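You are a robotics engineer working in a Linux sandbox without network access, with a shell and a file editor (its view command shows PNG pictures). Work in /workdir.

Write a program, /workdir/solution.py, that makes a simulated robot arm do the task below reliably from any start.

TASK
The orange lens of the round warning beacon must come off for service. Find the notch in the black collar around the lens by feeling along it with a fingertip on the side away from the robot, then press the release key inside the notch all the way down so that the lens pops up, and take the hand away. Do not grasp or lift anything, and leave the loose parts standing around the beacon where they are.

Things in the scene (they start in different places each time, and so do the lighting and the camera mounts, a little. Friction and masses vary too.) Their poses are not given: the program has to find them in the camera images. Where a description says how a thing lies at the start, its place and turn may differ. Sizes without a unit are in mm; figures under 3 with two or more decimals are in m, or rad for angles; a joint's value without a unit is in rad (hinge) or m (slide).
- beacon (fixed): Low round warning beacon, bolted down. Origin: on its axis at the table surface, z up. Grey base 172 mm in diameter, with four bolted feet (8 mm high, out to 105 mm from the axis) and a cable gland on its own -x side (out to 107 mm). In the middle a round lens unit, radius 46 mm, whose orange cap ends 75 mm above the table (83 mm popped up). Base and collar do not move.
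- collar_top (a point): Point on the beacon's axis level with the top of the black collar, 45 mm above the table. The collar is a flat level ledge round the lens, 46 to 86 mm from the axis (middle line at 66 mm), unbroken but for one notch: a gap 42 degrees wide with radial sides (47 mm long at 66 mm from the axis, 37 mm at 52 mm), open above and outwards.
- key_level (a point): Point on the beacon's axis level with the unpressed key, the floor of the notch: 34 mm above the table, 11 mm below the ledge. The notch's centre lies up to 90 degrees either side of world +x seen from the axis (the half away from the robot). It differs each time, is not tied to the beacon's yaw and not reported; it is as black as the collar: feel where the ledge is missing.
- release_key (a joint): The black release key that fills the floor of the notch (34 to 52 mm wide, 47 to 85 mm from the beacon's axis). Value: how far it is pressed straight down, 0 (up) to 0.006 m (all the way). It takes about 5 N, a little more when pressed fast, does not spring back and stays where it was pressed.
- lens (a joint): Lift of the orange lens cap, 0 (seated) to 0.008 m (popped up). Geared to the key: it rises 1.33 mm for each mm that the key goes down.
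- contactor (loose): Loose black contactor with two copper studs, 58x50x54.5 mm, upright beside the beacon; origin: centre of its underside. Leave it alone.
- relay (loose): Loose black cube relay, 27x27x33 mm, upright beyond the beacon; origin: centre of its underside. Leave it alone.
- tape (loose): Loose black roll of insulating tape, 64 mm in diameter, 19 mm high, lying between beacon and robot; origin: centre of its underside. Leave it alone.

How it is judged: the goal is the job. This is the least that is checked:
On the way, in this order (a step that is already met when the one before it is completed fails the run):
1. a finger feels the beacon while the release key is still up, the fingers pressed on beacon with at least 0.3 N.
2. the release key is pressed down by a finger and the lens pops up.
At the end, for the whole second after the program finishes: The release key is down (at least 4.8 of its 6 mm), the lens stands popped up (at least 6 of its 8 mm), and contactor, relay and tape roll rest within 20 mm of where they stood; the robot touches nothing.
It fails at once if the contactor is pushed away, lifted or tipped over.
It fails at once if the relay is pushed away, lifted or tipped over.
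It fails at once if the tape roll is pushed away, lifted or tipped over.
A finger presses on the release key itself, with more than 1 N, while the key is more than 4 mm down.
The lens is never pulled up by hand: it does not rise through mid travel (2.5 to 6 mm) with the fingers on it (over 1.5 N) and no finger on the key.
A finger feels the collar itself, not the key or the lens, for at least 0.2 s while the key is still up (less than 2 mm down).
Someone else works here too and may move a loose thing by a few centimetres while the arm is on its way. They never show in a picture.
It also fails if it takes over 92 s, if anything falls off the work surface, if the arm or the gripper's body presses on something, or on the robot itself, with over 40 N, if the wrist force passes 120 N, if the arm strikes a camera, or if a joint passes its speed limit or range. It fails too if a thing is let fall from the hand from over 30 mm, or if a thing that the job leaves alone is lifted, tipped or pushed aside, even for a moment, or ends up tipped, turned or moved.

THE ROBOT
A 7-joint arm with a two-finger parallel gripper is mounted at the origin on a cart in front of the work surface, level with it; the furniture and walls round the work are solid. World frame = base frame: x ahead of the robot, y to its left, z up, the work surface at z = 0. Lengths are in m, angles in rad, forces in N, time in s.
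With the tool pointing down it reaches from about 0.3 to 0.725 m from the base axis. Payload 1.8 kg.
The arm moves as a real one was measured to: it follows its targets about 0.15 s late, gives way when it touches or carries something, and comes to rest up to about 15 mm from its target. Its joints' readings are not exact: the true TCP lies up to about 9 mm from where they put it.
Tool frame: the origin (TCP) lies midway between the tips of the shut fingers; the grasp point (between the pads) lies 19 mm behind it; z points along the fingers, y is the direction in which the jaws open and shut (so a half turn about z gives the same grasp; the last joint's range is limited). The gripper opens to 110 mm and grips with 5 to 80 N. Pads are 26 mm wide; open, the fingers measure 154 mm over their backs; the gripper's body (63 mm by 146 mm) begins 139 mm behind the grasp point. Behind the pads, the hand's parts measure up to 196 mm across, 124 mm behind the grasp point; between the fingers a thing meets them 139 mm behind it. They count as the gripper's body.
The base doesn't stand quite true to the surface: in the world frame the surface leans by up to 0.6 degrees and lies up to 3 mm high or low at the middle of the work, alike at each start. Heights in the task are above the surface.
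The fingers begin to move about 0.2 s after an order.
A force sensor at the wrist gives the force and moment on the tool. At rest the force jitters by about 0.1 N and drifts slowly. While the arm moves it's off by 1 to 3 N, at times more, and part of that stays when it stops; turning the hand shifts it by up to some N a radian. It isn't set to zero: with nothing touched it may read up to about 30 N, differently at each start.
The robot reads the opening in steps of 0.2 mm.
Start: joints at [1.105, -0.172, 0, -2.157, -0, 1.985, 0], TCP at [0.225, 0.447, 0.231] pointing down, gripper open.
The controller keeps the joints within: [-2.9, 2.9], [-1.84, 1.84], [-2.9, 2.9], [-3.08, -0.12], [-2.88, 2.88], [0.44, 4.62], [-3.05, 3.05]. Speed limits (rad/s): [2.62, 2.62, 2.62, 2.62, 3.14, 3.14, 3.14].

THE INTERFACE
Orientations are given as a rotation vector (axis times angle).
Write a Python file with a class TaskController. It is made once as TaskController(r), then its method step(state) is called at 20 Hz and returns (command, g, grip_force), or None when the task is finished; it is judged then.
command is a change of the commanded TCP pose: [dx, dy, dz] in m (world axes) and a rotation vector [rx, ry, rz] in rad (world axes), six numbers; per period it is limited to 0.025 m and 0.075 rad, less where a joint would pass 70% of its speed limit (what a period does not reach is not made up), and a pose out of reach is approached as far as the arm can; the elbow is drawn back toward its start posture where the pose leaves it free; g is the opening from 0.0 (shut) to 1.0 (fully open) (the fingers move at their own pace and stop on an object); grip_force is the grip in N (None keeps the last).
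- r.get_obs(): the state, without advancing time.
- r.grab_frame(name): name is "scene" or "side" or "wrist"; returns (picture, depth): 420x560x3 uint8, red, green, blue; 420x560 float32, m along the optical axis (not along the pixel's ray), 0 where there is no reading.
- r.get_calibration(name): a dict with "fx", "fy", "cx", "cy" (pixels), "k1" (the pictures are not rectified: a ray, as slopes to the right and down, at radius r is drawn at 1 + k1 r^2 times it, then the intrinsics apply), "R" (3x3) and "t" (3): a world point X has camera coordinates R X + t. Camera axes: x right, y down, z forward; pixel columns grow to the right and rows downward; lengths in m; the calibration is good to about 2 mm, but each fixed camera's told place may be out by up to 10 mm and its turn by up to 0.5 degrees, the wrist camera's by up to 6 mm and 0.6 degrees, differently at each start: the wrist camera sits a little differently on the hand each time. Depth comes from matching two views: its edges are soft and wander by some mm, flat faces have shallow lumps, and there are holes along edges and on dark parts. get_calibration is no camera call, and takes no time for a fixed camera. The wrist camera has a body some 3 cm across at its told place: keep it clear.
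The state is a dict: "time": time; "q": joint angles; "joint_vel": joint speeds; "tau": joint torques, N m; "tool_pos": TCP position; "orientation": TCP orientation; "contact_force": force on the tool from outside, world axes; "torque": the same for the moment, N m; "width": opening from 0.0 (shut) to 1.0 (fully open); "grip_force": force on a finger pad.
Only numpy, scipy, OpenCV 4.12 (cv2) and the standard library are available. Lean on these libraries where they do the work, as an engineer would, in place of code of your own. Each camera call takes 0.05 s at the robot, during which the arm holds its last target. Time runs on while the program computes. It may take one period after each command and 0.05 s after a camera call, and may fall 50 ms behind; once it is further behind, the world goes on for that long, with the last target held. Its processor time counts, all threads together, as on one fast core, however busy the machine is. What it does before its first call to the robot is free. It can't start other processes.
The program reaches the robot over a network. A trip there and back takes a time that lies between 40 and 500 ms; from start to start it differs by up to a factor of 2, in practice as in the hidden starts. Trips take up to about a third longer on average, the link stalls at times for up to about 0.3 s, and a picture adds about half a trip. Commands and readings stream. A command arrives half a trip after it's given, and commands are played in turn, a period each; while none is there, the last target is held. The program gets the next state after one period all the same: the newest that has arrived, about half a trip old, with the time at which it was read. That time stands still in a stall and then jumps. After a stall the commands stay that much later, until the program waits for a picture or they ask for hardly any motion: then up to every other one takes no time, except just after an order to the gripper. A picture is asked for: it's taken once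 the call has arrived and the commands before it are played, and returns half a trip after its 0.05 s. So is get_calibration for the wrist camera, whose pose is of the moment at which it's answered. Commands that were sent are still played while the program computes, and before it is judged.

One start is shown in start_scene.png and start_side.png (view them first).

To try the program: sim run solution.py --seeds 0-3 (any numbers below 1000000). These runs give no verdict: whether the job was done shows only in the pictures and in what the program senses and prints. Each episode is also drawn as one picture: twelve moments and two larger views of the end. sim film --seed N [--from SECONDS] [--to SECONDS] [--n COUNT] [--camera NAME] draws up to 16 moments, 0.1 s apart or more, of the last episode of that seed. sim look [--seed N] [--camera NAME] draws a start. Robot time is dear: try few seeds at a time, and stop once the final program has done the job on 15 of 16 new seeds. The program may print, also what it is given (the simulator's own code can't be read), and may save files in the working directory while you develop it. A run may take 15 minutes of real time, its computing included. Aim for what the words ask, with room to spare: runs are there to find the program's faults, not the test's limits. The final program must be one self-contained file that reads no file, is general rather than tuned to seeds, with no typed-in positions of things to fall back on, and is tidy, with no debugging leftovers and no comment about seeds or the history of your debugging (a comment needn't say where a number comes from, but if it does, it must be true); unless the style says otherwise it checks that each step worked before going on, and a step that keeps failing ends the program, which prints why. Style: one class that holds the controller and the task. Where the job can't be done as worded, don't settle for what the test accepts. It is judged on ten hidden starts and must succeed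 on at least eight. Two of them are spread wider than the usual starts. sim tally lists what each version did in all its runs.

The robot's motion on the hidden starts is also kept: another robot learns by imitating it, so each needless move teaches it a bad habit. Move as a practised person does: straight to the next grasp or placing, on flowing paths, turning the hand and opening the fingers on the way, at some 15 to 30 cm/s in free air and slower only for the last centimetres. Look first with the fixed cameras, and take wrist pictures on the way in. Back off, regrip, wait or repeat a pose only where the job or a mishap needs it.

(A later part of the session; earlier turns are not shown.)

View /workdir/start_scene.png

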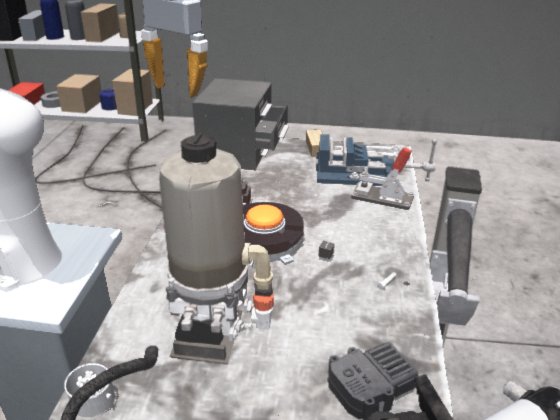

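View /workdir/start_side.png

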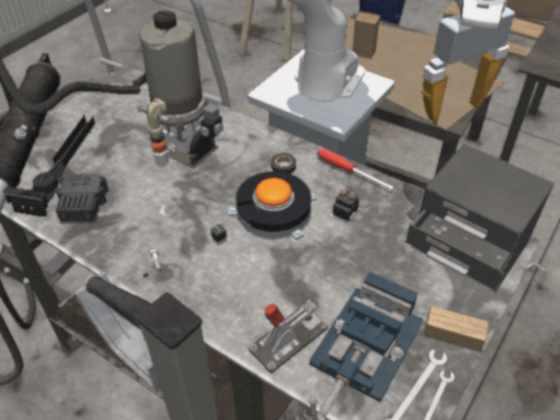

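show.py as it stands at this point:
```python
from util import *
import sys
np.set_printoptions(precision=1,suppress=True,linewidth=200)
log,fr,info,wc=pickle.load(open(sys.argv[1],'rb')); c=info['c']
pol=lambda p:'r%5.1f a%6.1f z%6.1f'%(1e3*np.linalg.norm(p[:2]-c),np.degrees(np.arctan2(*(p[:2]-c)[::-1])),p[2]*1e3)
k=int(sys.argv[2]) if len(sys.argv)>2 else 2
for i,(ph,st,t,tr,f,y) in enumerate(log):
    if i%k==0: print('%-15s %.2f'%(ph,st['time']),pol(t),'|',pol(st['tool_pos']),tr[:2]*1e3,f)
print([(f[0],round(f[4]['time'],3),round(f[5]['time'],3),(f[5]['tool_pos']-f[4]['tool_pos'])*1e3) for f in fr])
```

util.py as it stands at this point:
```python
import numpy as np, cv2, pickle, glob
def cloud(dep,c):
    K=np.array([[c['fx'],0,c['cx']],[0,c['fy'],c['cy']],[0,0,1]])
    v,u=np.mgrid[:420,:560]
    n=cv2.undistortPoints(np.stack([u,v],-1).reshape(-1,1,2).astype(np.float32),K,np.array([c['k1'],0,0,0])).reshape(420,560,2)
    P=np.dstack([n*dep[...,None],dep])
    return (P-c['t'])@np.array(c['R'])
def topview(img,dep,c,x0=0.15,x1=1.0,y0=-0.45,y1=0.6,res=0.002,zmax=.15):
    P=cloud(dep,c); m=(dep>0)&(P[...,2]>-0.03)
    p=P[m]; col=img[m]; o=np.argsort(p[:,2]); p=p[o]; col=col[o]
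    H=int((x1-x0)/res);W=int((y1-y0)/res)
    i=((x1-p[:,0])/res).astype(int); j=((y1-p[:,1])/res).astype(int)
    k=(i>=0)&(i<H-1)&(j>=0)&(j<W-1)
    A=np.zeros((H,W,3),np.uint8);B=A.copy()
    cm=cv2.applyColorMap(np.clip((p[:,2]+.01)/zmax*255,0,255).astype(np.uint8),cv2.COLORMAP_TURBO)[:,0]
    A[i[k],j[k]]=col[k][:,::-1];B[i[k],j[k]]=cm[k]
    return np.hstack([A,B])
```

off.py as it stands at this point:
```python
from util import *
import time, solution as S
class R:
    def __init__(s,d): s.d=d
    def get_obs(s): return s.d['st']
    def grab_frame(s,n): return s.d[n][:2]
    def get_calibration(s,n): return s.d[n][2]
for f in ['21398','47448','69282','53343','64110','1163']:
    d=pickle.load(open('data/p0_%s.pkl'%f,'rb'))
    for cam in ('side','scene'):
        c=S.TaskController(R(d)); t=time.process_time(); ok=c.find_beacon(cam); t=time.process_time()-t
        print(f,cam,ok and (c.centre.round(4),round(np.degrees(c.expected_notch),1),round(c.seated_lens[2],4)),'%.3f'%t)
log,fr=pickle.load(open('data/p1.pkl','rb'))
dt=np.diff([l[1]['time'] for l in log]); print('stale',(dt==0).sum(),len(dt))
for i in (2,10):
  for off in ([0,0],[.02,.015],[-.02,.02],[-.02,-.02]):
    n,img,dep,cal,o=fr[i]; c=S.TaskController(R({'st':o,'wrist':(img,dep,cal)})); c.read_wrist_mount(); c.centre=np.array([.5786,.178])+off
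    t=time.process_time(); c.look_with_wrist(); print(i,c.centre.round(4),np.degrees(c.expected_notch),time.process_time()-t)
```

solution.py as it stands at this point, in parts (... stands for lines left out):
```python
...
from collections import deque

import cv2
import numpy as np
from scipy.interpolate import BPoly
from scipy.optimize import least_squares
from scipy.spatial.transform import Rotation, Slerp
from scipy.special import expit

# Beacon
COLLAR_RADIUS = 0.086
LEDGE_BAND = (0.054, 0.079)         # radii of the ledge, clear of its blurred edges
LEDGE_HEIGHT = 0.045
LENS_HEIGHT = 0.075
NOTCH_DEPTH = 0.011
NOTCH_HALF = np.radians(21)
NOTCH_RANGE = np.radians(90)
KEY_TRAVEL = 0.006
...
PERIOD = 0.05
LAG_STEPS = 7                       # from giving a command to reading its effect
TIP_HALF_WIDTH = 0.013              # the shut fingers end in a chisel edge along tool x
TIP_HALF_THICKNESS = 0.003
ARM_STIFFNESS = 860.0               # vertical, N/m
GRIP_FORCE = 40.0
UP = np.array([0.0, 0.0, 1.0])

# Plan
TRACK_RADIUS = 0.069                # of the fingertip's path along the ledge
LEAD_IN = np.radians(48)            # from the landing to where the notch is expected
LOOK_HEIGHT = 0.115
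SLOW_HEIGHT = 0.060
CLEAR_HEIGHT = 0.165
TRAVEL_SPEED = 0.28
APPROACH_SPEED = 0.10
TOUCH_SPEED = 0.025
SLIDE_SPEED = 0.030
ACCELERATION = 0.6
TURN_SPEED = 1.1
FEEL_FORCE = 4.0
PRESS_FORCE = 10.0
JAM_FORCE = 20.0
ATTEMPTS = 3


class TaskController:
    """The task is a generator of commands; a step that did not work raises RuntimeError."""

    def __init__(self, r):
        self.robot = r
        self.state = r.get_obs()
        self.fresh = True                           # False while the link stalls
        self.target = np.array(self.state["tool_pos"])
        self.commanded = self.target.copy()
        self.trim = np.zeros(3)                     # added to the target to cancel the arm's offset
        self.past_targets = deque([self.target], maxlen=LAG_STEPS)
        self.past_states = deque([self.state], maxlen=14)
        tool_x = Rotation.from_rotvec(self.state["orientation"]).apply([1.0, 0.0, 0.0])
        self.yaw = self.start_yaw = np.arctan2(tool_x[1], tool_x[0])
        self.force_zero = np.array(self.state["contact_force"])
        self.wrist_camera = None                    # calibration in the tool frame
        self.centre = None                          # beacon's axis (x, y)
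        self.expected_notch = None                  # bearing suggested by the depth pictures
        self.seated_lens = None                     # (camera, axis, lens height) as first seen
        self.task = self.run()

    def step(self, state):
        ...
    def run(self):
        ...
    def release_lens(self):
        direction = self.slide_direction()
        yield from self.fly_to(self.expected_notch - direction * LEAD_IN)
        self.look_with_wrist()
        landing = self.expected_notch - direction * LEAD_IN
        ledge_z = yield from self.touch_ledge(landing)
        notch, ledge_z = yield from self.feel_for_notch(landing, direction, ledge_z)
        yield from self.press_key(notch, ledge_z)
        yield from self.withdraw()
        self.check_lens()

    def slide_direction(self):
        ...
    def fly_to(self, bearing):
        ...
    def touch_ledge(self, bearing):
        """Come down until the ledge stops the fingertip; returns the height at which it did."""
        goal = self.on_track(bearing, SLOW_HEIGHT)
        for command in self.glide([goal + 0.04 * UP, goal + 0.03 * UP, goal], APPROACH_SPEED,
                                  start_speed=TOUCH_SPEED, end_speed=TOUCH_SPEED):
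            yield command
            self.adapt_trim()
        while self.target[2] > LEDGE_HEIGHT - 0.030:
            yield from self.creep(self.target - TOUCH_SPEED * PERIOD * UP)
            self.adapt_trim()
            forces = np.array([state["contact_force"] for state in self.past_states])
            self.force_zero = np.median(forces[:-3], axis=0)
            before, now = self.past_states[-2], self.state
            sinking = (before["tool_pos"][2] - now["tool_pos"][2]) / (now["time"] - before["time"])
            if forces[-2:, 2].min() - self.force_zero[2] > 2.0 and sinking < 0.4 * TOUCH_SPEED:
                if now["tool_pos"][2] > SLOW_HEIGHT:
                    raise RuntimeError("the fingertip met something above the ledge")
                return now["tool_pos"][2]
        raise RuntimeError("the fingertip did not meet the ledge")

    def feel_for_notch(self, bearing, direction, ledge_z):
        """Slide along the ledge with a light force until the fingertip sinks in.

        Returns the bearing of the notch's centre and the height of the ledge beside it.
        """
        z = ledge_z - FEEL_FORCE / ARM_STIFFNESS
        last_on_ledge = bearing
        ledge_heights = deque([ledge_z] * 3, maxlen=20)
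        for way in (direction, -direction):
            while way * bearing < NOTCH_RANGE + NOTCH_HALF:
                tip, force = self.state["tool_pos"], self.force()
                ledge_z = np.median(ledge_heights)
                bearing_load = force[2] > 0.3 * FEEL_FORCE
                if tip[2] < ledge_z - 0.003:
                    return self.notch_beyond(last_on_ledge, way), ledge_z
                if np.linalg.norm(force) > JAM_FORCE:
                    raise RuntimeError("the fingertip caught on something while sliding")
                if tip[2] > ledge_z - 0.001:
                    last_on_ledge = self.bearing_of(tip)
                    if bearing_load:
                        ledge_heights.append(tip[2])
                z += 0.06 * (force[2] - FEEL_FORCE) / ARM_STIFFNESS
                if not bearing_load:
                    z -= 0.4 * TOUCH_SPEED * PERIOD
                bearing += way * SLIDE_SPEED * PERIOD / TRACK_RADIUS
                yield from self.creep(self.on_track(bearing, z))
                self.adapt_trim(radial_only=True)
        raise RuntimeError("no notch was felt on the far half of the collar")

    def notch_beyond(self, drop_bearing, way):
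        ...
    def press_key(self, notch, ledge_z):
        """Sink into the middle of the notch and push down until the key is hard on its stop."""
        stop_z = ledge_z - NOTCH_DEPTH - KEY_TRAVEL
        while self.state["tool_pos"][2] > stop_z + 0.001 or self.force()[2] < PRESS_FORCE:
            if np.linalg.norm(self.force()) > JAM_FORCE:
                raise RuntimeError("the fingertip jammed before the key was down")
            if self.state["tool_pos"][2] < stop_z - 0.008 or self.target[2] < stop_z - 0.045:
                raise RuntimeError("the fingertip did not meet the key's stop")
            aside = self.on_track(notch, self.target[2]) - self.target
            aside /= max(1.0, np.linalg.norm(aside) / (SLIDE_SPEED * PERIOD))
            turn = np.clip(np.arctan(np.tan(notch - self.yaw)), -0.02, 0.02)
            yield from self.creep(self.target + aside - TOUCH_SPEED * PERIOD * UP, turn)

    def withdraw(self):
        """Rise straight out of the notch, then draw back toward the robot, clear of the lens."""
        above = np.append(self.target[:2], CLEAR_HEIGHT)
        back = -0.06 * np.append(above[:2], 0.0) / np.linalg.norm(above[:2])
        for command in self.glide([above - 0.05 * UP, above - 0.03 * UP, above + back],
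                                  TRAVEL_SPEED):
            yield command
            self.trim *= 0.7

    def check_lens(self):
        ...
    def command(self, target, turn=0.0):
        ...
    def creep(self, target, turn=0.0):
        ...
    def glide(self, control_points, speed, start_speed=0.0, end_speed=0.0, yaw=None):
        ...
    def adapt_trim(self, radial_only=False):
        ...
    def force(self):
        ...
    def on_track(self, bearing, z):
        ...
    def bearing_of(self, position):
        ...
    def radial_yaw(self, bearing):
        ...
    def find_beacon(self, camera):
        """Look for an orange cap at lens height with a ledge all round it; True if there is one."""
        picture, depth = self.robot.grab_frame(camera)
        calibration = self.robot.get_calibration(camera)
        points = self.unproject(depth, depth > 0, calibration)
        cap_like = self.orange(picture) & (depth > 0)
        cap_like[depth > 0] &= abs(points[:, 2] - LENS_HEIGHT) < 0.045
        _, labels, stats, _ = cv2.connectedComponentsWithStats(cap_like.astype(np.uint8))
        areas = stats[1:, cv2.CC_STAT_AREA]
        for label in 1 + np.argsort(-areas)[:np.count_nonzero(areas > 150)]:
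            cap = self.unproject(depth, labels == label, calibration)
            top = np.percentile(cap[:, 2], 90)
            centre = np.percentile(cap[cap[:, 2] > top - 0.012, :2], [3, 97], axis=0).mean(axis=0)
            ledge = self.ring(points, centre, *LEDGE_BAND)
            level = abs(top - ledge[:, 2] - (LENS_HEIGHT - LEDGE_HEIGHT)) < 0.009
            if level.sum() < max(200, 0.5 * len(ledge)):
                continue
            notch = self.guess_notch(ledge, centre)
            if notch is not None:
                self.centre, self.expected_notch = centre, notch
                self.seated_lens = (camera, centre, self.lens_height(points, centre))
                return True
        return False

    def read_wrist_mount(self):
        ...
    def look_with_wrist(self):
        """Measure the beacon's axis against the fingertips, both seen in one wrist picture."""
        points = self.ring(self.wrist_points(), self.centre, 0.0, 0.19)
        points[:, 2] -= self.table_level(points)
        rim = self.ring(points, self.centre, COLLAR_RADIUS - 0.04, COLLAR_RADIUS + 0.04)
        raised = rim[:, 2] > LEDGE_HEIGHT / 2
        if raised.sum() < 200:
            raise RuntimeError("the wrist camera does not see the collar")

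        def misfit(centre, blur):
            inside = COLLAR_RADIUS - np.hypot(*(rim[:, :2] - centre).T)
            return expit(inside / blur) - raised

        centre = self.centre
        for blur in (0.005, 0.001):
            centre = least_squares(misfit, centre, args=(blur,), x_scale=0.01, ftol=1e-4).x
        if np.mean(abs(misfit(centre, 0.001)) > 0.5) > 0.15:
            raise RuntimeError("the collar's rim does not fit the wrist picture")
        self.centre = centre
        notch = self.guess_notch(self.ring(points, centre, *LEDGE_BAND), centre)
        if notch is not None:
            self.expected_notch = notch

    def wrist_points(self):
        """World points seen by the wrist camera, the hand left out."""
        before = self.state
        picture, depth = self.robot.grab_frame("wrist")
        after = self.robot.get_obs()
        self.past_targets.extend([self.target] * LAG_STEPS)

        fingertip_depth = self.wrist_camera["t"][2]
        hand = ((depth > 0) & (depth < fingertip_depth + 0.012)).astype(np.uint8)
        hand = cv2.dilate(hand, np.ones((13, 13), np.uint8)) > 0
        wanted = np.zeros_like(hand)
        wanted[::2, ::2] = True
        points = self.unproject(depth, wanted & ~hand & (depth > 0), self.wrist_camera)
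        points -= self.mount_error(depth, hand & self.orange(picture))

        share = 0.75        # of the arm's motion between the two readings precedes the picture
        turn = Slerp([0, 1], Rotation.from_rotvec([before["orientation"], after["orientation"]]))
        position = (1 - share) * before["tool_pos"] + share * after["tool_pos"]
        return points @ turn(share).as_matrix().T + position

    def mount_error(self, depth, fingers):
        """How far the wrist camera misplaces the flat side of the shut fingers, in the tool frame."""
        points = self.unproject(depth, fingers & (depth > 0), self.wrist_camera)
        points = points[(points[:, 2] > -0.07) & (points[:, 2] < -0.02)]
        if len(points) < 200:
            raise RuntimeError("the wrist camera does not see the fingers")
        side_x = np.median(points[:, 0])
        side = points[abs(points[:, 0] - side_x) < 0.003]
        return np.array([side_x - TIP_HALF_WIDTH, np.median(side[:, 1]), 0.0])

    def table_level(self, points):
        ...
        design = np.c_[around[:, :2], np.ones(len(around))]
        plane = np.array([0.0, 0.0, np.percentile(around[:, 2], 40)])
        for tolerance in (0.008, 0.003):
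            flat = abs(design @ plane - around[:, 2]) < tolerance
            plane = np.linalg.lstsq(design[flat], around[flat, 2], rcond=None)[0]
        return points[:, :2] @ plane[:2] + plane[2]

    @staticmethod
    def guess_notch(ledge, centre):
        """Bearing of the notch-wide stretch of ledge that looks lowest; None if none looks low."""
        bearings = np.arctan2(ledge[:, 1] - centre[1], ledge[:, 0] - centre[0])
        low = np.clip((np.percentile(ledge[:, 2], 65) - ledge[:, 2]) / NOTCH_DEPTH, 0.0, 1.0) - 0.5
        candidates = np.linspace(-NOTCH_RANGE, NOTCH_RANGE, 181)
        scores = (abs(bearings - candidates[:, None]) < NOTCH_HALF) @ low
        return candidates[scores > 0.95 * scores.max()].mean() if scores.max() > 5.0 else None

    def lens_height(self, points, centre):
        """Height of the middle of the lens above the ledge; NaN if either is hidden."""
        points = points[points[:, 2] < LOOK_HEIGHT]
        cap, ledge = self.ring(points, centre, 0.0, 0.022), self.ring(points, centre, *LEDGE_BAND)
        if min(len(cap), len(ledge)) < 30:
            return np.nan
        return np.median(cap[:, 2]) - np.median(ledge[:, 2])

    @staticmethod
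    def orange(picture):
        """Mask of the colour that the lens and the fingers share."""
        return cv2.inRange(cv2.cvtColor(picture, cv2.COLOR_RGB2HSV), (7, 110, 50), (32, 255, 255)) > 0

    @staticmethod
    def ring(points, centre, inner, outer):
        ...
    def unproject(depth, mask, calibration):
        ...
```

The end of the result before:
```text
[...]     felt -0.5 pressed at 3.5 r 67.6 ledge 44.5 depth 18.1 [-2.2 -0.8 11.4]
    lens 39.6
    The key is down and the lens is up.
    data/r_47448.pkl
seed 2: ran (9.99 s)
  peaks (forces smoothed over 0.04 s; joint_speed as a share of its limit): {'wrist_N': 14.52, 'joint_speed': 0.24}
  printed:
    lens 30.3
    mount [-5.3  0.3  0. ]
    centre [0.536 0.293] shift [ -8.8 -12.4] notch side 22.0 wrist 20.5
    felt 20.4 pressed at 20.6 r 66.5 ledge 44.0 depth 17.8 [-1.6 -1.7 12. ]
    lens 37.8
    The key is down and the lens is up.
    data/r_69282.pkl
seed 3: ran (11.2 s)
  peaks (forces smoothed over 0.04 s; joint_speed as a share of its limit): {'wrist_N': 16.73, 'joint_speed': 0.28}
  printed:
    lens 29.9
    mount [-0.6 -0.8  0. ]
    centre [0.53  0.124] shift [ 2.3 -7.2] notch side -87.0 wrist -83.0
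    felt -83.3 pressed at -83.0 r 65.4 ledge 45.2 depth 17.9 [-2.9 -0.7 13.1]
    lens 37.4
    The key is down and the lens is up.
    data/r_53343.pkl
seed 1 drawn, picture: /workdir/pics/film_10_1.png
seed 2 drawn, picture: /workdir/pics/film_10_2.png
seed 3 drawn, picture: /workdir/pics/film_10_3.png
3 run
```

```bash
cd /workdir; python3 show.py data/r_53343.pkl; python3 show.py data/r_47448.pkl | tail -n +14
```

View /workdir/pics/film_10_3.png

```text
fly_to          0.00 r441.4 a 133.5 z 230.2 | r443.7 a 133.5 z 230.4 [0. 0.] [0. 0. 0.]
fly_to          0.42 r436.7 a 133.4 z 229.8 | r443.7 a 133.5 z 230.4 [0. 0.] [-0.1  0.2 -0.1]
fly_to          0.52 r425.4 a 133.4 z 228.7 | r443.7 a 133.5 z 230.4 [0. 0.] [-0.2 -0.1 -0.3]
fly_to          0.62 r408.1 a 133.3 z 227.2 | r443.4 a 133.5 z 230.4 [0. 0.] [-0.6  0.2  0.5]
fly_to          0.72 r385.0 a 133.2 z 225.0 | r441.1 a 133.4 z 229.9 [0. 0.] [-1.   1.  -0.1]
fly_to          0.82 r357.7 a 133.1 z 222.5 | r434.7 a 133.3 z 228.5 [0. 0.] [-1.1  1.7 -0.8]
fly_to          0.92 r330.2 a 133.0 z 219.8 | r421.0 a 133.0 z 225.7 [0. 0.] [-1.5  2.5 -0.7]
fly_to          1.02 r302.8 a 132.8 z 217.1 | r399.1 a 132.8 z 222.6 [0. 0.] [-0.5  2.6 -0.4]
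fly_to          1.12 r275.3 a 132.6 z 214.3 | r370.9 a 132.6 z 220.0 [0. 0.] [ 1.3  1.2 -1.9]
fly_to          1.22 r247.9 a 132.4 z 211.4 | r340.9 a 132.6 z 218.1 [0. 0.] [-0.5 -0.3 -1. ]
fly_to          1.32 r220.5 a 132.0 z 208.4 | r312.2 a 132.8 z 216.3 [0. 0.] [-0.1 -0.2  0.4]
fly_to          1.42 r193.1 a 131.6 z 205.3 | r285.1 a 133.0 z 214.2 [0. 0.] [ 0.9 -0.4  0.4]
fly_to          1.51 r165.7 a 131.1 z 202.0 | r260.7 a 132.9 z 211.7 [0. 0.] [-0.9 -0.7 -2. ]
fly_to          1.62 r138.4 a 130.4 z 198.5 | r231.7 a 133.0 z 209.2 [0. 0.] [-0.4  0.2  1.4]
fly_to          1.71 r111.2 a 129.3 z 194.8 | r207.2 a 133.2 z 207.8 [0. 0.] [1.5 0.1 1.4]
fly_to          1.82 r 84.1 a 127.4 z 190.7 | r178.7 a 133.4 z 205.3 [0. 0.] [ 0.3 -0.3 -0. ]
fly_to          1.92 r 57.2 a 123.9 z 186.2 | r152.5 a 133.8 z 201.2 [0. 0.] [ 0.5 -1.4 -1.9]
fly_to          2.02 r 31.0 a 114.4 z 181.0 | r125.4 a 133.9 z 197.2 [0. 0.] [-0.9  1.6  1. ]
fly_to          2.12 r 11.1 a  56.2 z 174.7 | r 97.1 a 133.9 z 193.4 [0. 0.] [-1.8 -0.2  1.1]
fly_to          2.22 r 26.5 a -20.9 z 166.3 | r 68.1 a 134.2 z 189.4 [0. 0.] [ 0.  -0.5  0.8]
fly_to          2.31 r 48.1 a -32.1 z 154.5 | r 42.7 a 134.9 z 185.3 [0. 0.] [ 1.7 -0.2 -0.4]
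fly_to          2.42 r 60.0 a -34.7 z 139.1 | r 14.1 a 137.2 z 179.4 [0. 0.] [-0.9 -1.   3.2]
fly_to          2.52 r 62.6 a -35.1 z 125.3 | r 11.6 a -49.7 z 172.4 [0. 0.] [-1.6 -0.4  0.7]
fly_to          2.62 r 62.8 a -35.2 z 117.0 | r 35.6 a -47.1 z 162.7 [0. 0.] [ 0.5 -0.3 -1. ]
touch_ledge     2.72 r 63.5 a -35.2 z 113.3 | r 54.1 a -46.9 z 148.5 [0. 0.] [ 1.8 -1.1 -0.2]
touch_ledge     3.08 r 65.9 a -35.1 z 106.3 | r 59.8 a -41.2 z 109.7 [0.9 0.5] [-2.1 -0.  -0.2]
touch_ledge     3.18 r 67.8 a -35.0 z  97.1 | r 62.0 a -40.0 z 111.7 [1.5 1. ] [-0.2  0.1 -0.1]
touch_ledge     3.28 r 68.6 a -35.0 z  87.9 | r 63.6 a -40.2 z 112.4 [1.9 1.6] [-0.  -0.3 -0.1]
touch_ledge     3.38 r 68.9 a -35.0 z  78.6 | r 63.9 a -40.6 z 111.0 [2.5 2.3] [-0.9 -0.4  0.6]
touch_ledge     3.48 r 69.0 a -35.0 z  69.3 | r 64.8 a -40.4 z 105.6 [3.2 2.8] [-0.4  0.4  1.1]
touch_ledge     3.59 r 69.0 a -35.0 z  61.8 | r 66.0 a -39.9 z  95.0 [4.  3.2] [-0.5  0.1  0.8]
touch_ledge     3.68 r 69.0 a -35.0 z  58.8 | r 66.6 a -39.3 z  84.4 [4.7 3.6] [0.2 0.3 0.4]
touch_ledge     3.78 r 69.0 a -35.0 z  56.2 | r 67.1 a -38.3 z  73.6 [5.2 3.9] [ 0.7 -0.1 -0.1]
touch_ledge     3.88 r 69.0 a -35.0 z  53.7 | r 67.6 a -37.3 z  64.7 [5.7 4.2] [-0.3  0.8 -1.2]
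touch_ledge     3.98 r 69.0 a -35.0 z  51.2 | r 68.2 a -36.5 z  59.0 [5.9 4.3] [ 0.1 -0.6 -0.8]
touch_ledge     4.09 r 69.0 a -35.0 z  48.7 | r 68.5 a -35.6 z  56.6 [6.1 4.4] [-0.2 -0.1 -0.4]
touch_ledge     4.18 r 69.0 a -35.0 z  46.2 | r 68.5 a -34.9 z  55.8 [6.2 4.4] [-0.2  0.1 -0.4]
touch_ledge     4.28 r 69.0 a -35.0 z  43.7 | r 68.3 a -34.3 z  54.8 [6.2 4.2] [ 0.1 -0.   0.6]
touch_ledge     4.38 r 69.0 a -35.0 z  41.2 | r 68.1 a -33.8 z  52.4 [6.2 4. ] [-0.5 -0.4  0.3]
touch_ledge     4.48 r 69.0 a -35.0 z  38.7 | r 68.0 a -33.4 z  49.4 [6.1 3.7] [-0.4  0.3  0.4]
touch_ledge     4.58 r 69.0 a -35.0 z  36.2 | r 68.0 a -33.2 z  46.5 [6.1 3.4] [-0.2  0.2  0.3]
feel_for_notch  4.68 r 69.0 a -36.2 z  40.7 | r 68.1 a -33.0 z  45.1 [6.  3.1] [-2.5 -0.4  7.8]
feel_for_notch  4.78 r 69.0 a -38.7 z  41.5 | r 68.0 a -33.1 z  44.8 [6.1 3. ] [-2.4 -1.  10.2]
feel_for_notch  4.89 r 69.0 a -41.2 z  42.6 | r 68.0 a -33.1 z  44.6 [6.2 2.9] [-2.6 -0.4 12.8]
feel_for_notch  4.98 r 69.0 a -43.7 z  43.5 | r 68.3 a -33.0 z  45.0 [6.3 2.9] [-4.   0.2  7.7]
feel_for_notch  5.08 r 69.0 a -46.2 z  44.1 | r 68.3 a -33.1 z  45.0 [6.4 2.8] [-3.3  0.6  8.5]
feel_for_notch  5.17 r 69.0 a -48.7 z  44.5 | r 68.3 a -33.4 z  45.1 [6.5 2.8] [-1.6  2.1  5.9]
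feel_for_notch  5.28 r 69.0 a -51.2 z  44.5 | r 68.3 a -33.6 z  45.2 [6.6 2.7] [-0.2  3.7  4.5]
feel_for_notch  5.38 r 69.0 a -53.7 z  44.6 | r 68.4 a -33.9 z  45.2 [6.7 2.6] [0.9 3.8 4.2]
feel_for_notch  5.48 r 69.0 a -56.2 z  44.7 | r 69.0 a -35.2 z  45.2 [6.7 2.6] [0.9 3.4 4.1]
feel_for_notch  5.58 r 69.0 a -58.7 z  44.6 | r 69.7 a -37.4 z  45.3 [6.6 2.7] [1.5 2.9 3.7]
feel_for_notch  5.68 r 69.0 a -61.2 z  44.6 | r 70.1 a -39.8 z  45.3 [6.5 2.8] [1.4 2.6 4. ]
feel_for_notch  5.78 r 69.0 a -63.6 z  44.6 | r 70.3 a -42.1 z  45.3 [6.4 2.9] [2.  1.8 3.5]
feel_for_notch  5.88 r 69.0 a -66.1 z  44.5 | r 70.3 a -44.4 z  45.3 [6.3 3. ] [1.5 2.9 3.6]
feel_for_notch  5.97 r 69.0 a -68.6 z  44.4 | r 70.1 a -46.5 z  45.3 [6.1 3.1] [2.6 2.2 3.6]
feel_for_notch  6.08 r 69.0 a -71.1 z  44.4 | r 69.7 a -49.1 z  45.3 [6.1 3.2] [2.2 1.4 3.2]
feel_for_notch  6.18 r 69.0 a -73.6 z  44.3 | r 69.2 a -51.5 z  45.3 [6.  3.2] [2.8 0.9 3.8]
feel_for_notch  6.28 r 69.0 a -76.1 z  44.3 | r 68.7 a -53.7 z  45.3 [6.1 3.2] [2.4 1.6 3.4]
feel_for_notch  6.38 r 69.0 a -78.6 z  44.2 | r 68.1 a -56.3 z  45.2 [6.1 3.1] [2.7 1.4 3.5]
feel_for_notch  6.48 r 69.0 a -81.1 z  44.1 | r 67.5 a -58.7 z  45.2 [6.2 3. ] [2.5 0.9 4.1]
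feel_for_notch  6.58 r 69.0 a -83.6 z  44.1 | r 66.9 a -61.4 z  45.1 [6.3 2.7] [2.3 1.1 4. ]
feel_for_notch  6.68 r 69.0 a -86.1 z  44.1 | r 66.4 a -64.1 z  44.9 [6.5 2.4] [2.3 1.4 3.5]
feel_for_notch  6.78 r 69.0 a -88.6 z  44.0 | r 65.9 a -66.8 z  44.7 [6.7 2. ] [3.1 0.7 3. ]
feel_for_notch  6.88 r 69.0 a -91.1 z  43.7 | r 65.3 a -70.1 z  44.0 [6.8 1.6] [1.6 0.2 1.3]
press_key       6.98 r 68.9 a -91.1 z  41.7 | r 64.8 a -76.2 z  41.3 [7. 1.] [ 0.2  0.5 -0.6]
press_key       7.08 r 68.8 a -88.6 z  39.2 | r 64.8 a -81.7 z  38.5 [7. 1.] [ 0.3 -0.1 -0.7]
press_key       7.19 r 68.8 a -86.1 z  36.7 | r 64.9 a -84.7 z  37.7 [7. 1.] [-0.1 -0.2 -0.4]
press_key       7.28 r 69.0 a -83.6 z  34.2 | r 65.0 a -86.1 z  37.8 [7. 1.] [-0.1 -0.4 -0.1]
press_key       7.32 r 69.0 a -83.3 z  32.9 | r 65.1 a -86.1 z  37.7 [7. 1.] [-0.7 -0.1 -0.1]
press_key       7.48 r 69.0 a -83.3 z  30.4 | r 65.2 a -84.7 z  37.8 [7. 1.] [ 0.2  0.1 -0.1]
press_key       7.59 r 69.0 a -83.3 z  27.9 | r 65.4 a -83.8 z  37.6 [7. 1.] [-0.1 -0.2 -0.1]
press_key       7.68 r 69.0 a -83.3 z  25.4 | r 65.5 a -83.3 z  36.4 [7. 1.] [-0.4 -0.1  0.2]
press_key       7.78 r 69.0 a -83.3 z  22.9 | r 65.4 a -83.1 z  34.3 [7. 1.] [-0.7 -0.6  2.3]
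press_key       7.88 r 69.0 a -83.3 z  20.4 | r 65.4 a -83.0 z  33.8 [7. 1.] [-1.1 -0.3  4.6]
press_key       7.98 r 69.0 a -83.3 z  17.9 | r 65.4 a -83.1 z  33.5 [7. 1.] [-1.4 -0.2  5. ]
press_key       8.07 r 69.0 a -83.3 z  15.4 | r 65.4 a -83.1 z  32.6 [7. 1.] [-1.2 -0.4  6.3]
press_key       8.18 r 69.0 a -83.3 z  12.9 | r 65.4 a -83.1 z  31.0 [7. 1.] [-1.7 -0.9  7.1]
press_key       8.28 r 69.0 a -83.3 z  10.4 | r 65.4 a -83.0 z  29.2 [7. 1.] [-1.9  0.1  8.1]
withdraw        8.38 r 69.0 a -83.3 z  10.2 | r 65.4 a -83.0 z  27.3 [7. 1.] [-2.9 -0.7 13.1]
withdraw        8.48 r 69.0 a -83.3 z  15.5 | r 65.4 a -83.0 z  27.1 [3.4 0.5] [-3.6 -0.5 14.5]
withdraw        8.58 r 69.0 a -83.3 z  26.8 | r 65.4 a -83.0 z  27.1 [1.7 0.2] [-3.7 -0.5 14.8]
withdraw        8.69 r 69.0 a -83.4 z  43.7 | r 65.4 a -83.0 z  27.0 [0.8 0.1] [-3.7 -0.3 16.1]
withdraw        8.78 r 69.0 a -83.8 z  66.2 | r 65.5 a -83.0 z  27.0 [0.4 0.1] [-3.7 -0.2 16.3]
withdraw        8.88 r 69.0 a -85.4 z  93.0 | r 65.5 a -82.7 z  27.6 [0.2 0. ] [-4.1 -0.7  9. ]
withdraw        8.97 r 69.4 a -90.6 z 119.3 | r 65.5 a -82.3 z  29.0 [0.1 0. ] [ 1.1 -0.3 -0.8]
withdraw        9.08 r 72.3 a-101.5 z 140.3 | r 65.9 a -78.4 z  37.0 [0. 0.] [ 0.8  1.4 -3. ]
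withdraw        9.18 r 78.3 a-112.3 z 152.6 | r 66.3 a -74.5 z  54.7 [0. 0.] [ 1.4 -0.6 -0.8]
withdraw        9.28 r 84.7 a-119.5 z 159.8 | r 65.8 a -73.3 z  86.9 [0. 0.] [0.5 0.1 0.2]
withdraw        9.38 r 89.2 a-123.4 z 163.7 | r 64.4 a -78.6 z 118.5 [0. 0.] [-0.7 -0.3  0.6]
withdraw        9.48 r 90.8 a-124.6 z 165.0 | r 64.2 a -90.7 z 143.5 [0. 0.] [ 0.8 -1.2  3.2]
[('side', 0.0, 0.175, array([0., 0., 0.])), ('wrist', 2.717, 2.983, array([  7.6,  -1.9, -37.4])), ('side', 9.533, 9.833, array([-36.4,  -3.3,  11.2]))]
fly_to          1.55 r 71.2 a  79.1 z 170.3 | r119.4 a 122.1 z 195.1 [0. 0.] [-1.1  0.8  0.4]
fly_to          1.65 r 67.8 a  62.2 z 156.0 | r 96.9 a 114.7 z 189.2 [0. 0.] [-2.3  2.5 -0.5]
fly_to          1.75 r 68.4 a  54.4 z 138.9 | r 75.8 a 103.0 z 182.1 [0. 0.] [-1.7  0.6 -0.5]
fly_to          1.84 r 68.6 a  53.0 z 125.1 | r 61.0 a  86.3 z 173.5 [0. 0.] [-0.4  0.3  4. ]
fly_to          1.95 r 68.6 a  52.9 z 117.0 | r 54.7 a  63.6 z 159.1 [0. 0.] [ 2.1  0.  -0. ]
touch_ledge     2.05 r 68.6 a  52.3 z 113.3 | r 55.8 a  51.3 z 141.2 [0. 0.] [-0.  -0.7  0.5]
touch_ledge     2.36 r 68.7 a  50.2 z 106.3 | r 61.5 a  51.9 z 110.3 [0.5 0.9] [-2.   0.2  0.1]
touch_ledge     2.46 r 68.9 a  48.6 z  97.2 | r 62.6 a  51.1 z 111.4 [0.8 1.8] [-1.3  0.3  0.3]
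touch_ledge     2.56 r 69.0 a  47.8 z  87.9 | r 62.4 a  49.9 z 111.5 [1.  2.7] [-1.4  0.5 -0.2]
touch_ledge     2.66 r 69.0 a  47.6 z  78.6 | r 62.2 a  48.4 z 109.1 [1.2 3.7] [-1.1 -0.   2.1]
touch_ledge     2.76 r 69.0 a  47.5 z  69.3 | r 62.2 a  47.1 z 101.3 [1.6 4.6] [-1.9 -0.6  2.2]
touch_ledge     2.86 r 69.0 a  47.5 z  61.8 | r 62.7 a  46.7 z  90.4 [2.  5.5] [-0.6  0.2 -0.7]
touch_ledge     2.96 r 69.0 a  47.5 z  58.8 | r 63.8 a  47.0 z  79.4 [2.4 6.1] [-2.7 -0.5 -0.1]
touch_ledge     3.06 r 69.0 a  47.5 z  56.2 | r 65.2 a  47.5 z  69.5 [2.8 6.6] [-0.1 -0.7 -1.4]
touch_ledge     3.16 r 69.0 a  47.5 z  53.7 | r 66.4 a  47.7 z  61.8 [3.  6.9] [ 0.9 -0.3 -1. ]
touch_ledge     3.26 r 69.0 a  47.5 z  51.2 | r 67.5 a  47.7 z  57.6 [3.2 7. ] [ 0.8  0.8 -0.7]
touch_ledge     3.36 r 69.0 a  47.5 z  48.7 | r 68.3 a  47.7 z  56.2 [3.4 7.1] [-0.4  0.6  0.2]
touch_ledge     3.46 r 69.0 a  47.5 z  46.2 | r 68.8 a  47.9 z  55.4 [3.4 7.1] [0.  0.1 1.1]
touch_ledge     3.56 r 69.0 a  47.5 z  43.7 | r 69.2 a  48.1 z  53.7 [3.5 7. ] [-0.   0.1  0.4]
touch_ledge     3.66 r 69.0 a  47.5 z  41.2 | r 69.4 a  48.2 z  51.1 [3.5 6.9] [-0.   0.   0.1]
touch_ledge     3.76 r 69.0 a  47.5 z  38.7 | r 69.7 a  48.3 z  48.1 [3.6 6.8] [ 0.3  0.2 -0.1]
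touch_ledge     3.86 r 69.0 a  47.5 z  36.2 | r 69.8 a  48.3 z  45.2 [3.6 6.6] [-0.   0.2 -0.1]
feel_for_notch  3.96 r 69.0 a  46.3 z  39.5 | r 70.0 a  48.3 z  43.9 [3.6 6.4] [-2.  -1.1  7.1]
feel_for_notch  4.06 r 69.0 a  43.8 z  40.0 | r 70.0 a  48.3 z  43.8 [3.5 6.3] [-1.5 -1.1  8.3]
feel_for_notch  4.16 r 69.0 a  41.3 z  40.7 | r 69.9 a  48.3 z  43.7 [3.4 6.2] [-1.9 -1.3  9.3]
feel_for_notch  4.26 r 69.0 a  38.8 z  41.4 | r 69.9 a  48.1 z  43.8 [3.4 6.1] [-3.6 -0.2  8.7]
feel_for_notch  4.36 r 69.0 a  36.3 z  42.1 | r 70.0 a  47.8 z  43.8 [3.3 6. ] [-5.   1.4  9.2]
feel_for_notch  4.46 r 69.0 a  33.8 z  42.8 | r 70.0 a  47.6 z  43.8 [3.2 5.9] [-6.1  2.2  8.6]
feel_for_notch  4.55 r 69.0 a  31.3 z  43.1 | r 70.0 a  46.5 z  44.1 [3.1 5.8] [-1.6  2.7  4.7]
feel_for_notch  4.66 r 69.0 a  28.8 z  42.8 | r 69.5 a  41.8 z  44.5 [3.  5.7] [0.5 0.3 1.3]
feel_for_notch  4.76 r 69.0 a  26.3 z  41.9 | r 68.6 a  36.8 z  44.6 [3.  5.7] [ 0.4 -0.3  1.4]
feel_for_notch  4.86 r 69.0 a  23.8 z  41.5 | r 68.1 a  33.5 z  44.6 [3.1 5.8] [0.  0.7 1.6]
feel_for_notch  4.96 r 69.0 a  21.3 z  41.2 | r 68.0 a  31.9 z  44.6 [3.2 5.9] [-0.9  0.3  1.6]
feel_for_notch  5.06 r 69.0 a  18.9 z  40.9 | r 67.9 a  30.5 z  44.5 [3.4 6. ] [-1.   1.2  2. ]
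feel_for_notch  5.16 r 69.0 a  16.4 z  40.6 | r 67.9 a  28.4 z  44.5 [3.5 6. ] [-0.5  0.5  2. ]
feel_for_notch  5.26 r 69.0 a  13.9 z  40.3 | r 67.9 a  25.9 z  44.5 [3.6 6.1] [-0.6  1.7  1.2]
feel_for_notch  5.36 r 69.0 a  11.4 z  40.0 | r 68.0 a  23.4 z  44.5 [3.8 6.2] [-0.5  0.5  2. ]
feel_for_notch  5.46 r 69.0 a   8.9 z  39.7 | r 68.2 a  20.8 z  44.3 [3.9 6.2] [-0.3  0.7  1.9]
feel_for_notch  5.56 r 69.0 a   6.4 z  39.4 | r 68.4 a  18.5 z  44.1 [4.  6.2] [0.5 1.  2.4]
feel_for_notch  5.66 r 69.0 a   3.9 z  39.1 | r 68.6 a  16.3 z  43.9 [4.  6.3] [-0.3  1.   1.7]
feel_for_notch  5.76 r 69.0 a   1.4 z  37.7 | r 68.8 a  13.9 z  43.3 [4.1 6.3] [-0.4  1.   0.8]
feel_for_notch  5.86 r 69.0 a  -1.1 z  36.2 | r 68.8 a  10.8 z  41.9 [4.1 6.3] [ 0.3 -0.2  0.4]
press_key       5.96 r 69.0 a  -0.5 z  33.7 | r 68.7 a   7.8 z  40.4 [4.1 6.3] [-0.3 -0.1 -0.2]
press_key       6.06 r 69.0 a  -0.5 z  31.2 | r 68.6 a   5.4 z  39.1 [4.1 6.3] [ 0.3 -0.5  0.8]
press_key       6.16 r 69.0 a  -0.5 z  28.7 | r 68.3 a   3.5 z  37.6 [4.1 6.3] [ 0.7 -0.2 -0. ]
press_key       6.26 r 69.0 a  -0.5 z  26.2 | r 68.0 a   3.0 z  35.8 [4.1 6.3] [0.1 0.2 0.7]
press_key       6.36 r 69.0 a  -0.5 z  23.7 | r 67.5 a   3.6 z  33.5 [4.1 6.3] [-0.1 -0.5  2.1]
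press_key       6.46 r 69.0 a  -0.5 z  21.2 | r 67.7 a   3.5 z  32.9 [4.1 6.3] [-1.2 -0.7  4.8]
press_key       6.56 r 69.0 a  -0.5 z  18.7 | r 67.6 a   3.5 z  32.5 [4.1 6.3] [-0.6 -1.   5.5]
press_key       6.66 r 69.0 a  -0.5 z  16.2 | r 67.6 a   3.5 z  31.6 [4.1 6.3] [-1.  -1.2  6.5]
press_key       6.76 r 69.0 a  -0.5 z  13.7 | r 67.6 a   3.5 z  30.1 [4.1 6.3] [-0.8 -1.   7.8]
press_key       6.86 r 69.0 a  -0.5 z  11.2 | r 67.6 a   3.5 z  28.4 [4.1 6.3] [-0.9 -0.4  8. ]
withdraw        6.96 r 69.0 a  -0.5 z  11.0 | r 67.6 a   3.5 z  26.5 [4.1 6.3] [-2.2 -0.8 11.4]
withdraw        7.06 r 69.0 a  -0.5 z  16.2 | r 67.6 a   3.6 z  26.2 [2.  3.1] [-2.3 -1.6 14.1]
withdraw        7.16 r 69.0 a  -0.5 z  27.4 | r 67.6 a   3.5 z  26.1 [1.  1.5] [-2.2 -1.6 14.6]
withdraw        7.26 r 68.9 a  -0.6 z  44.2 | r 67.6 a   3.5 z  26.1 [0.5 0.7] [-2.7 -1.2 14.9]
withdraw        7.36 r 68.5 a  -0.7 z  66.7 | r 67.9 a   3.4 z  26.6 [0.2 0.4] [-4.1 -0.7 10.6]
withdraw        7.46 r 66.6 a  -1.4 z  93.3 | r 68.5 a   3.3 z  28.0 [0.1 0.2] [0.1 0.1 0.6]
withdraw        7.56 r 60.9 a  -3.9 z 119.6 | r 72.1 a   3.0 z  34.3 [0.1 0.1] [-0.8 -0.8 -2.5]
withdraw        7.66 r 49.1 a -11.3 z 140.4 | r 77.3 a   3.7 z  52.0 [0. 0.] [-1.  -1.7 -1.1]
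withdraw        7.76 r 37.5 a -24.7 z 152.6 | r 78.7 a   4.3 z  80.7 [0. 0.] [ 1.  -2.6  2.2]
withdraw        7.86 r 30.8 a -41.6 z 159.8 | r 74.2 a   3.8 z 112.7 [0. 0.] [-0.7  1.1 -0. ]
withdraw        7.95 r 28.5 a -55.3 z 163.7 | r 64.3 a   1.0 z 137.7 [0. 0.] [2.5 1.1 3.4]
withdraw        8.06 r 28.1 a -60.3 z 165.0 | r 48.5 a  -6.9 z 155.1 [0. 0.] [-1.3  2.3  2. ]
[('side', 0.0, 0.15, array([-0., -0., -0.])), ('wrist', 2.05, 2.258, array([  3.2,   3. , -28.7])), ('side', 8.108, 8.325, array([-21.8,  -8.9,   3.7]))]
```

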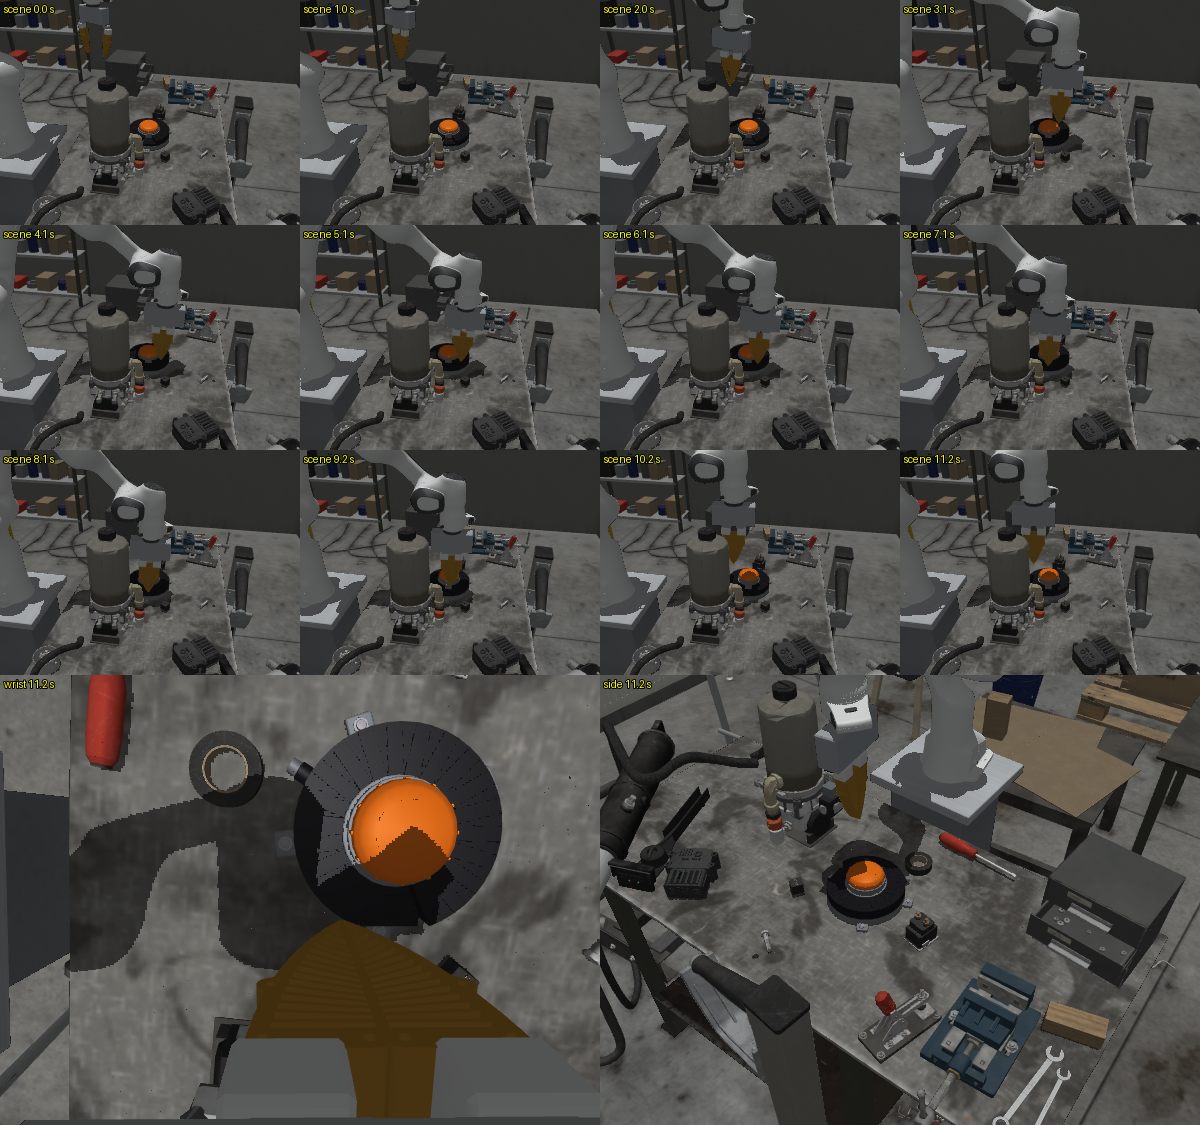

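```bash
cd /workdir; python3 - <<'E'
s=open('solution.py').read()
def rep(a,b):
    global s
    assert s.count(a)==1,a
    s=s.replace(a,b)
rep("CLEAR_HEIGHT = 0.165","CLEAR_HEIGHT = 0.180")
rep("TOUCH_SPEED = 0.025\nSLIDE_SPEED = 0.030","TOUCH_SPEED = 0.022\nSLIDE_SPEED = 0.035")
rep("SLOW_HEIGHT = 0.060","SLOW_HEIGHT = 0.058")
rep("JAM_FORCE = 20.0","JAM_FORCE = 22.0\nSNAG_FORCE = 15.0")
rep('''        self.target = np.array(self.state["tool_pos"])
''','''        self.target = self.start = np.array(self.state["tool_pos"])
''')
rep('''        direction = self.slide_direction()
        yield from self.fly_to(self.expected_notch - direction * LEAD_IN)
        self.look_with_wrist()
''','''        first_guess, direction = self.expected_notch, self.slide_direction()
        yield from self.fly_to(first_guess - direction * LEAD_IN)
        self.look_with_wrist()
        if abs(self.expected_notch - first_guess) > NOTCH_HALF:
            raise RuntimeError("seen from close by, another stretch of ledge leads to the notch")
''')
rep('''if now["tool_pos"][2] > SLOW_HEIGHT:''','''if now["tool_pos"][2] > LEDGE_HEIGHT + 0.015:''')
rep('''                if np.linalg.norm(force) > JAM_FORCE:
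''','''                if np.linalg.norm(force[:2]) > SNAG_FORCE:
''')
s=s.replace("bearing_load","supported")
rep("z += 0.06 * (force[2] - FEEL_FORCE) / ARM_STIFFNESS","z += 0.07 * min(force[2] - FEEL_FORCE, 2.0) / ARM_STIFFNESS")
rep('''                bearing += way * SLIDE_SPEED * PERIOD / TRACK_RADIUS
''','''                # The fingertip trails its target: let it catch up where the notch is expected.
                pace = np.interp(abs(bearing - self.expected_notch), [0.05, 0.15], [0.35, 1.0])
                bearing += way * pace * SLIDE_SPEED * PERIOD / TRACK_RADIUS
''')
rep('''            turn = np.clip(np.arctan(np.tan(notch - self.yaw)), -0.02, 0.02)
            yield from self.creep(self.target + aside - TOUCH_SPEED * PERIOD * UP, turn)
''','''            askew = np.arctan(np.tan(notch - self.yaw))
            turn = np.sign(askew) * TURN_SPEED * PERIOD if abs(askew) > NOTCH_HALF else 0.0
            speed = SLIDE_SPEED if self.target[2] > stop_z - KEY_TRAVEL else TOUCH_SPEED
            yield from self.creep(self.target + aside - speed * PERIOD * UP, turn)
''')
rep('''then draw back toward the robot, clear of the lens."""
        above = np.append(self.target[:2], CLEAR_HEIGHT)
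        back = -0.06 * np.append(above[:2], 0.0) / np.linalg.norm(above[:2])
        for command in self.glide([above - 0.05 * UP, above - 0.03 * UP, above + back],
                                  TRAVEL_SPEED):
''','''then draw back a little the way the hand came."""
        above = np.append(self.target[:2], CLEAR_HEIGHT)
        back = 0.06 * (self.start - above) / np.linalg.norm(self.start - above)
        for command in self.glide([above - 0.05 * UP, above - 0.03 * UP, above + back],
                                  TRAVEL_SPEED, start_speed=APPROACH_SPEED):
''')
rep('''            if level.sum() < max(200, 0.5 * len(ledge)):
                continue
            notch = self.guess_notch(ledge, centre)
            if notch is not None:
                self.centre, self.expected_notch = centre, notch
''','''            if level.sum() > max(200, 0.5 * len(ledge)):
                self.centre = centre
                self.guess_notch(points)
''')
rep('''        notch = self.guess_notch(self.ring(points, centre, *LEDGE_BAND), centre)
        if notch is not None:
            self.expected_notch = notch
''','''        self.guess_notch(points)
''')
rep("self.expected_notch = None                  # bearing suggested by the depth pictures","self.expected_notch = 0.0                   # mid-range, until a depth picture hints at it")
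a=s.index("    @staticmethod\n    def guess_notch"); b=s.index("    def lens_height")
s=s[:a]+'''    def guess_notch(self, points):
        """Expect the notch at the stretch of ledge that looks lowest, if any looks low."""
        ledge = self.ring(points, self.centre, *LEDGE_BAND)
        heights, edges, _ = binned_statistic(self.bearing_of(ledge.T), ledge[:, 2], "median",
                                             bins=120, range=(-np.pi, np.pi))
        bearings = (edges[:-1] + edges[1:]) / 2
        low = np.clip((np.nanmedian(heights) - heights) / NOTCH_DEPTH, 0.0, 1.0) - 0.4
        candidates = np.linspace(-NOTCH_RANGE, NOTCH_RANGE, 181)
        scores = (abs(bearings - candidates[:, None]) < NOTCH_HALF) @ np.nan_to_num(low)
        if scores.max() > 1.5:
            self.expected_notch = candidates[scores > 0.9 * scores.max()].mean()

'''+s[b:]
rep("from scipy.special import expit\n","from scipy.special import expit\nfrom scipy.stats import binned_statistic\n")
rep("LEDGE_BAND = (0.054, 0.079) ","LEDGE_BAND = (0.056, 0.077) ")
rep('''picture, depth = self.robot.grab_frame("wrist")''','''_, depth = self.robot.grab_frame("wrist")''')
rep('''        wanted[::2, ::2] = True
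        points = self.unproject(depth, wanted & ~hand & (depth > 0), self.wrist_camera)
        points -= self.mount_error(depth, hand & self.orange(picture))
''','''        wanted[::2, ::2] = depth[::2, ::2] > 0
        points = self.unproject(depth, wanted & ~hand, self.wrist_camera)
        points -= self.mount_error(self.unproject(depth, wanted & hand, self.wrist_camera))
''')
rep('''    def mount_error(self, depth, fingers):''','''    @staticmethod
    def mount_error(hand):''')
rep('''        points = self.unproject(depth, fingers & (depth > 0), self.wrist_camera)
        points = points[(points[:, 2] > -0.07) & (points[:, 2] < -0.02)]
''','''        points = hand[np.all(abs(hand - [TIP_HALF_WIDTH, 0.0, -0.045]) < [0.02, 0.05, 0.025], axis=1)]
''')
a=s.index("    @staticmethod\n    def orange"); b=s.index("    @staticmethod\n    def ring")
s=s[:a]+s[b:]
rep('''        cap_like = self.orange(picture) & (depth > 0)
''','''        orange = cv2.inRange(cv2.cvtColor(picture, cv2.COLOR_RGB2HSV), (7, 110, 50), (32, 255, 255))
        cap_like = (orange > 0) & (depth > 0)
''')
rep("share = 0.75        # of the arm's motion between the two readings precedes the picture","share = 0.8         # roughly this much of the motion between the readings precedes the picture")
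open('solution.py','w').write(s)
E
OPENBLAS_NUM_THREADS=1 python3 off.py
python3 -c "
from util import *
for f in ['47448','64110']:
  d=pickle.load(open('data/p0_%s.pkl'%f,'rb')); img,dep,c=d['side']; P=cloud(dep,c)[dep>0]
  for z in (.12,.16,.2,.25,.3,.35):
    k=(abs(P[:,2]-z)<.02)&(P[:,0]>.36)&(P[:,0]<.75)&(abs(P[:,1]+.05)<.15)
    if k.sum()>10: q=P[k]; print(z,q[np.argsort(q[:,1])[-5]].round(3))
"
cat solution.py devtail.py > dev.py; sim run dev.py --seeds 4-7
```

```text
21398 side (array([0.577 , 0.1773]), np.float64(49.5), np.float64(0.0314)) 0.051
21398 scene (array([0.5762, 0.1612]), np.float64(0.0), np.float64(0.0289)) 0.025
47448 side (array([0.4677, 0.238 ]), np.float64(-1.5), np.float64(0.0306)) 0.026
47448 scene (array([0.4684, 0.2308]), np.float64(9.0), np.float64(0.0316)) 0.023
69282 side (array([0.5448, 0.3058]), np.float64(19.5), np.float64(0.0296)) 0.024
69282 scene (array([0.5256, 0.2984]), np.float64(25.5), np.float64(0.0315)) 0.022
53343 side (array([0.5274, 0.1317]), np.float64(-86.5), np.float64(0.0296)) 0.028
53343 scene (array([0.5263, 0.1204]), np.float64(-81.0), np.float64(0.0304)) 0.021
64110 side (array([0.4945, 0.2539]), np.float64(18.0), np.float64(0.0318)) 0.024
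64110 scene (array([0.4825, 0.2512]), np.float64(19.5), np.float64(0.0289)) 0.022
1163 side (array([0.5249, 0.196 ]), np.float64(-86.5), np.float64(0.0303)) 0.021
1163 scene (array([0.5214, 0.1881]), np.float64(-82.5), np.float64(0.0309)) 0.022
stale 2 325
2 [0.5827 0.1629] 46.50000000000001 0.015627467999999922
2 [0.5827 0.1629] 46.50000000000001 0.014962347999999848
2 [0.5827 0.1628] 46.50000000000001 0.013326144999999956
2 [0.5827 0.1629] 46.50000000000001 0.012843363999999857
10 [0.5842 0.1613] 49.50000000000001 0.013519894999999948
10 [0.5842 0.1613] 49.50000000000001 0.01613166899999996
10 [0.584  0.1616] 49.50000000000001 0.014080926999999965
10 [0.5842 0.1613] 49.50000000000001 0.012641944999999932
0.12 [ 0.428 -0.027  0.122]
0.16 [ 0.445 -0.035  0.144]
0.2 [ 0.437 -0.081  0.204]
0.25 [ 0.44  -0.079  0.268]
0.3 [ 0.446 -0.078  0.285]
0.35 [ 0.456 -0.08   0.332]
0.12 [ 0.434 -0.03   0.112]
0.16 [ 0.433 -0.038  0.151]
0.2 [ 0.455 -0.086  0.182]
0.25 [ 0.461 -0.083  0.26 ]
0.3 [ 0.453 -0.085  0.286]
0.35 [ 0.444 -0.089  0.335]
seed 4: ran (9.89 s)
  peaks (forces smoothed over 0.04 s; joint_speed as a share of its limit): {'wrist_N': 16.25, 'joint_speed': 0.2}
  printed:
    lens 31.8
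    mount [ 0.7 -1.   0. ]
    centre [0.498 0.255] shift [3.8 0.9] notch side 18.0 wrist 16.5
    felt 19.1 pressed at 23.3 r 67.1 ledge 44.0 depth 17.9 [-2.6 -1.4 12.9]
    lens 39.2
    The key is down and the lens is up.
    data/r_64110.pkl
seed 5: ran (10.41 s)
  peaks (forces smoothed over 0.04 s; joint_speed as a share of its limit): {'wrist_N': 14.23, 'joint_speed': 0.28}
  printed:
    lens 30.3
    mount [3.5 0.4 0. ]
    centre [0.528 0.194] shift [ 2.7 -2.3] notch side -86.5 wrist -82.5
    felt -84.2 pressed at -81.0 r 67.5 ledge 44.8 depth 17.8 [-1.6 -0.4 11.7]
    lens 39.4
    The key is down and the lens is up.
    data/r_1163.pkl
seed 6: ran (9.92 s)
  peaks (forces smoothed over 0.04 s; joint_speed as a share of its limit): {'wrist_N': 13.85, 'joint_speed': 0.23}
  printed:
    lens 30.3
    mount [-1.1  0.5  0. ]
    centre [0.58 0.2 ] shift [ -5.9 -13.5] notch side 45.0 wrist 43.5
    felt 37.9 pressed at 38.1 r 70.7 ledge 44.9 depth 18.4 [-3.  -0.6 12.4]
    lens 36.9
    The key is down and the lens is up.
    data/r_50718.pkl
seed 7: ran (10.57 s)
  peaks (forces smoothed over 0.04 s; joint_speed as a share of its limit): {'wrist_N': 14.33, 'joint_speed': 0.33}
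  printed:
    lens 28.8
    mount [-1.3 -2.9  0. ]
    centre [0.525 0.212] shift [ -1.8 -10.5] notch side -72.0 wrist -64.5
    felt -66.3 pressed at -63.6 r 65.2 ledge 44.6 depth 17.9 [-1.8 -0.3 13.5]
    lens 35.6
    The key is down and the lens is up.
    data/r_41393.pkl
seed 4 drawn, picture: /workdir/pics/film_14_4.png
seed 5 drawn, picture: /workdir/pics/film_14_5.png
seed 6 drawn, picture: /workdir/pics/film_14_6.png
seed 7 drawn, picture: /workdir/pics/film_14_7.png
4 run
```

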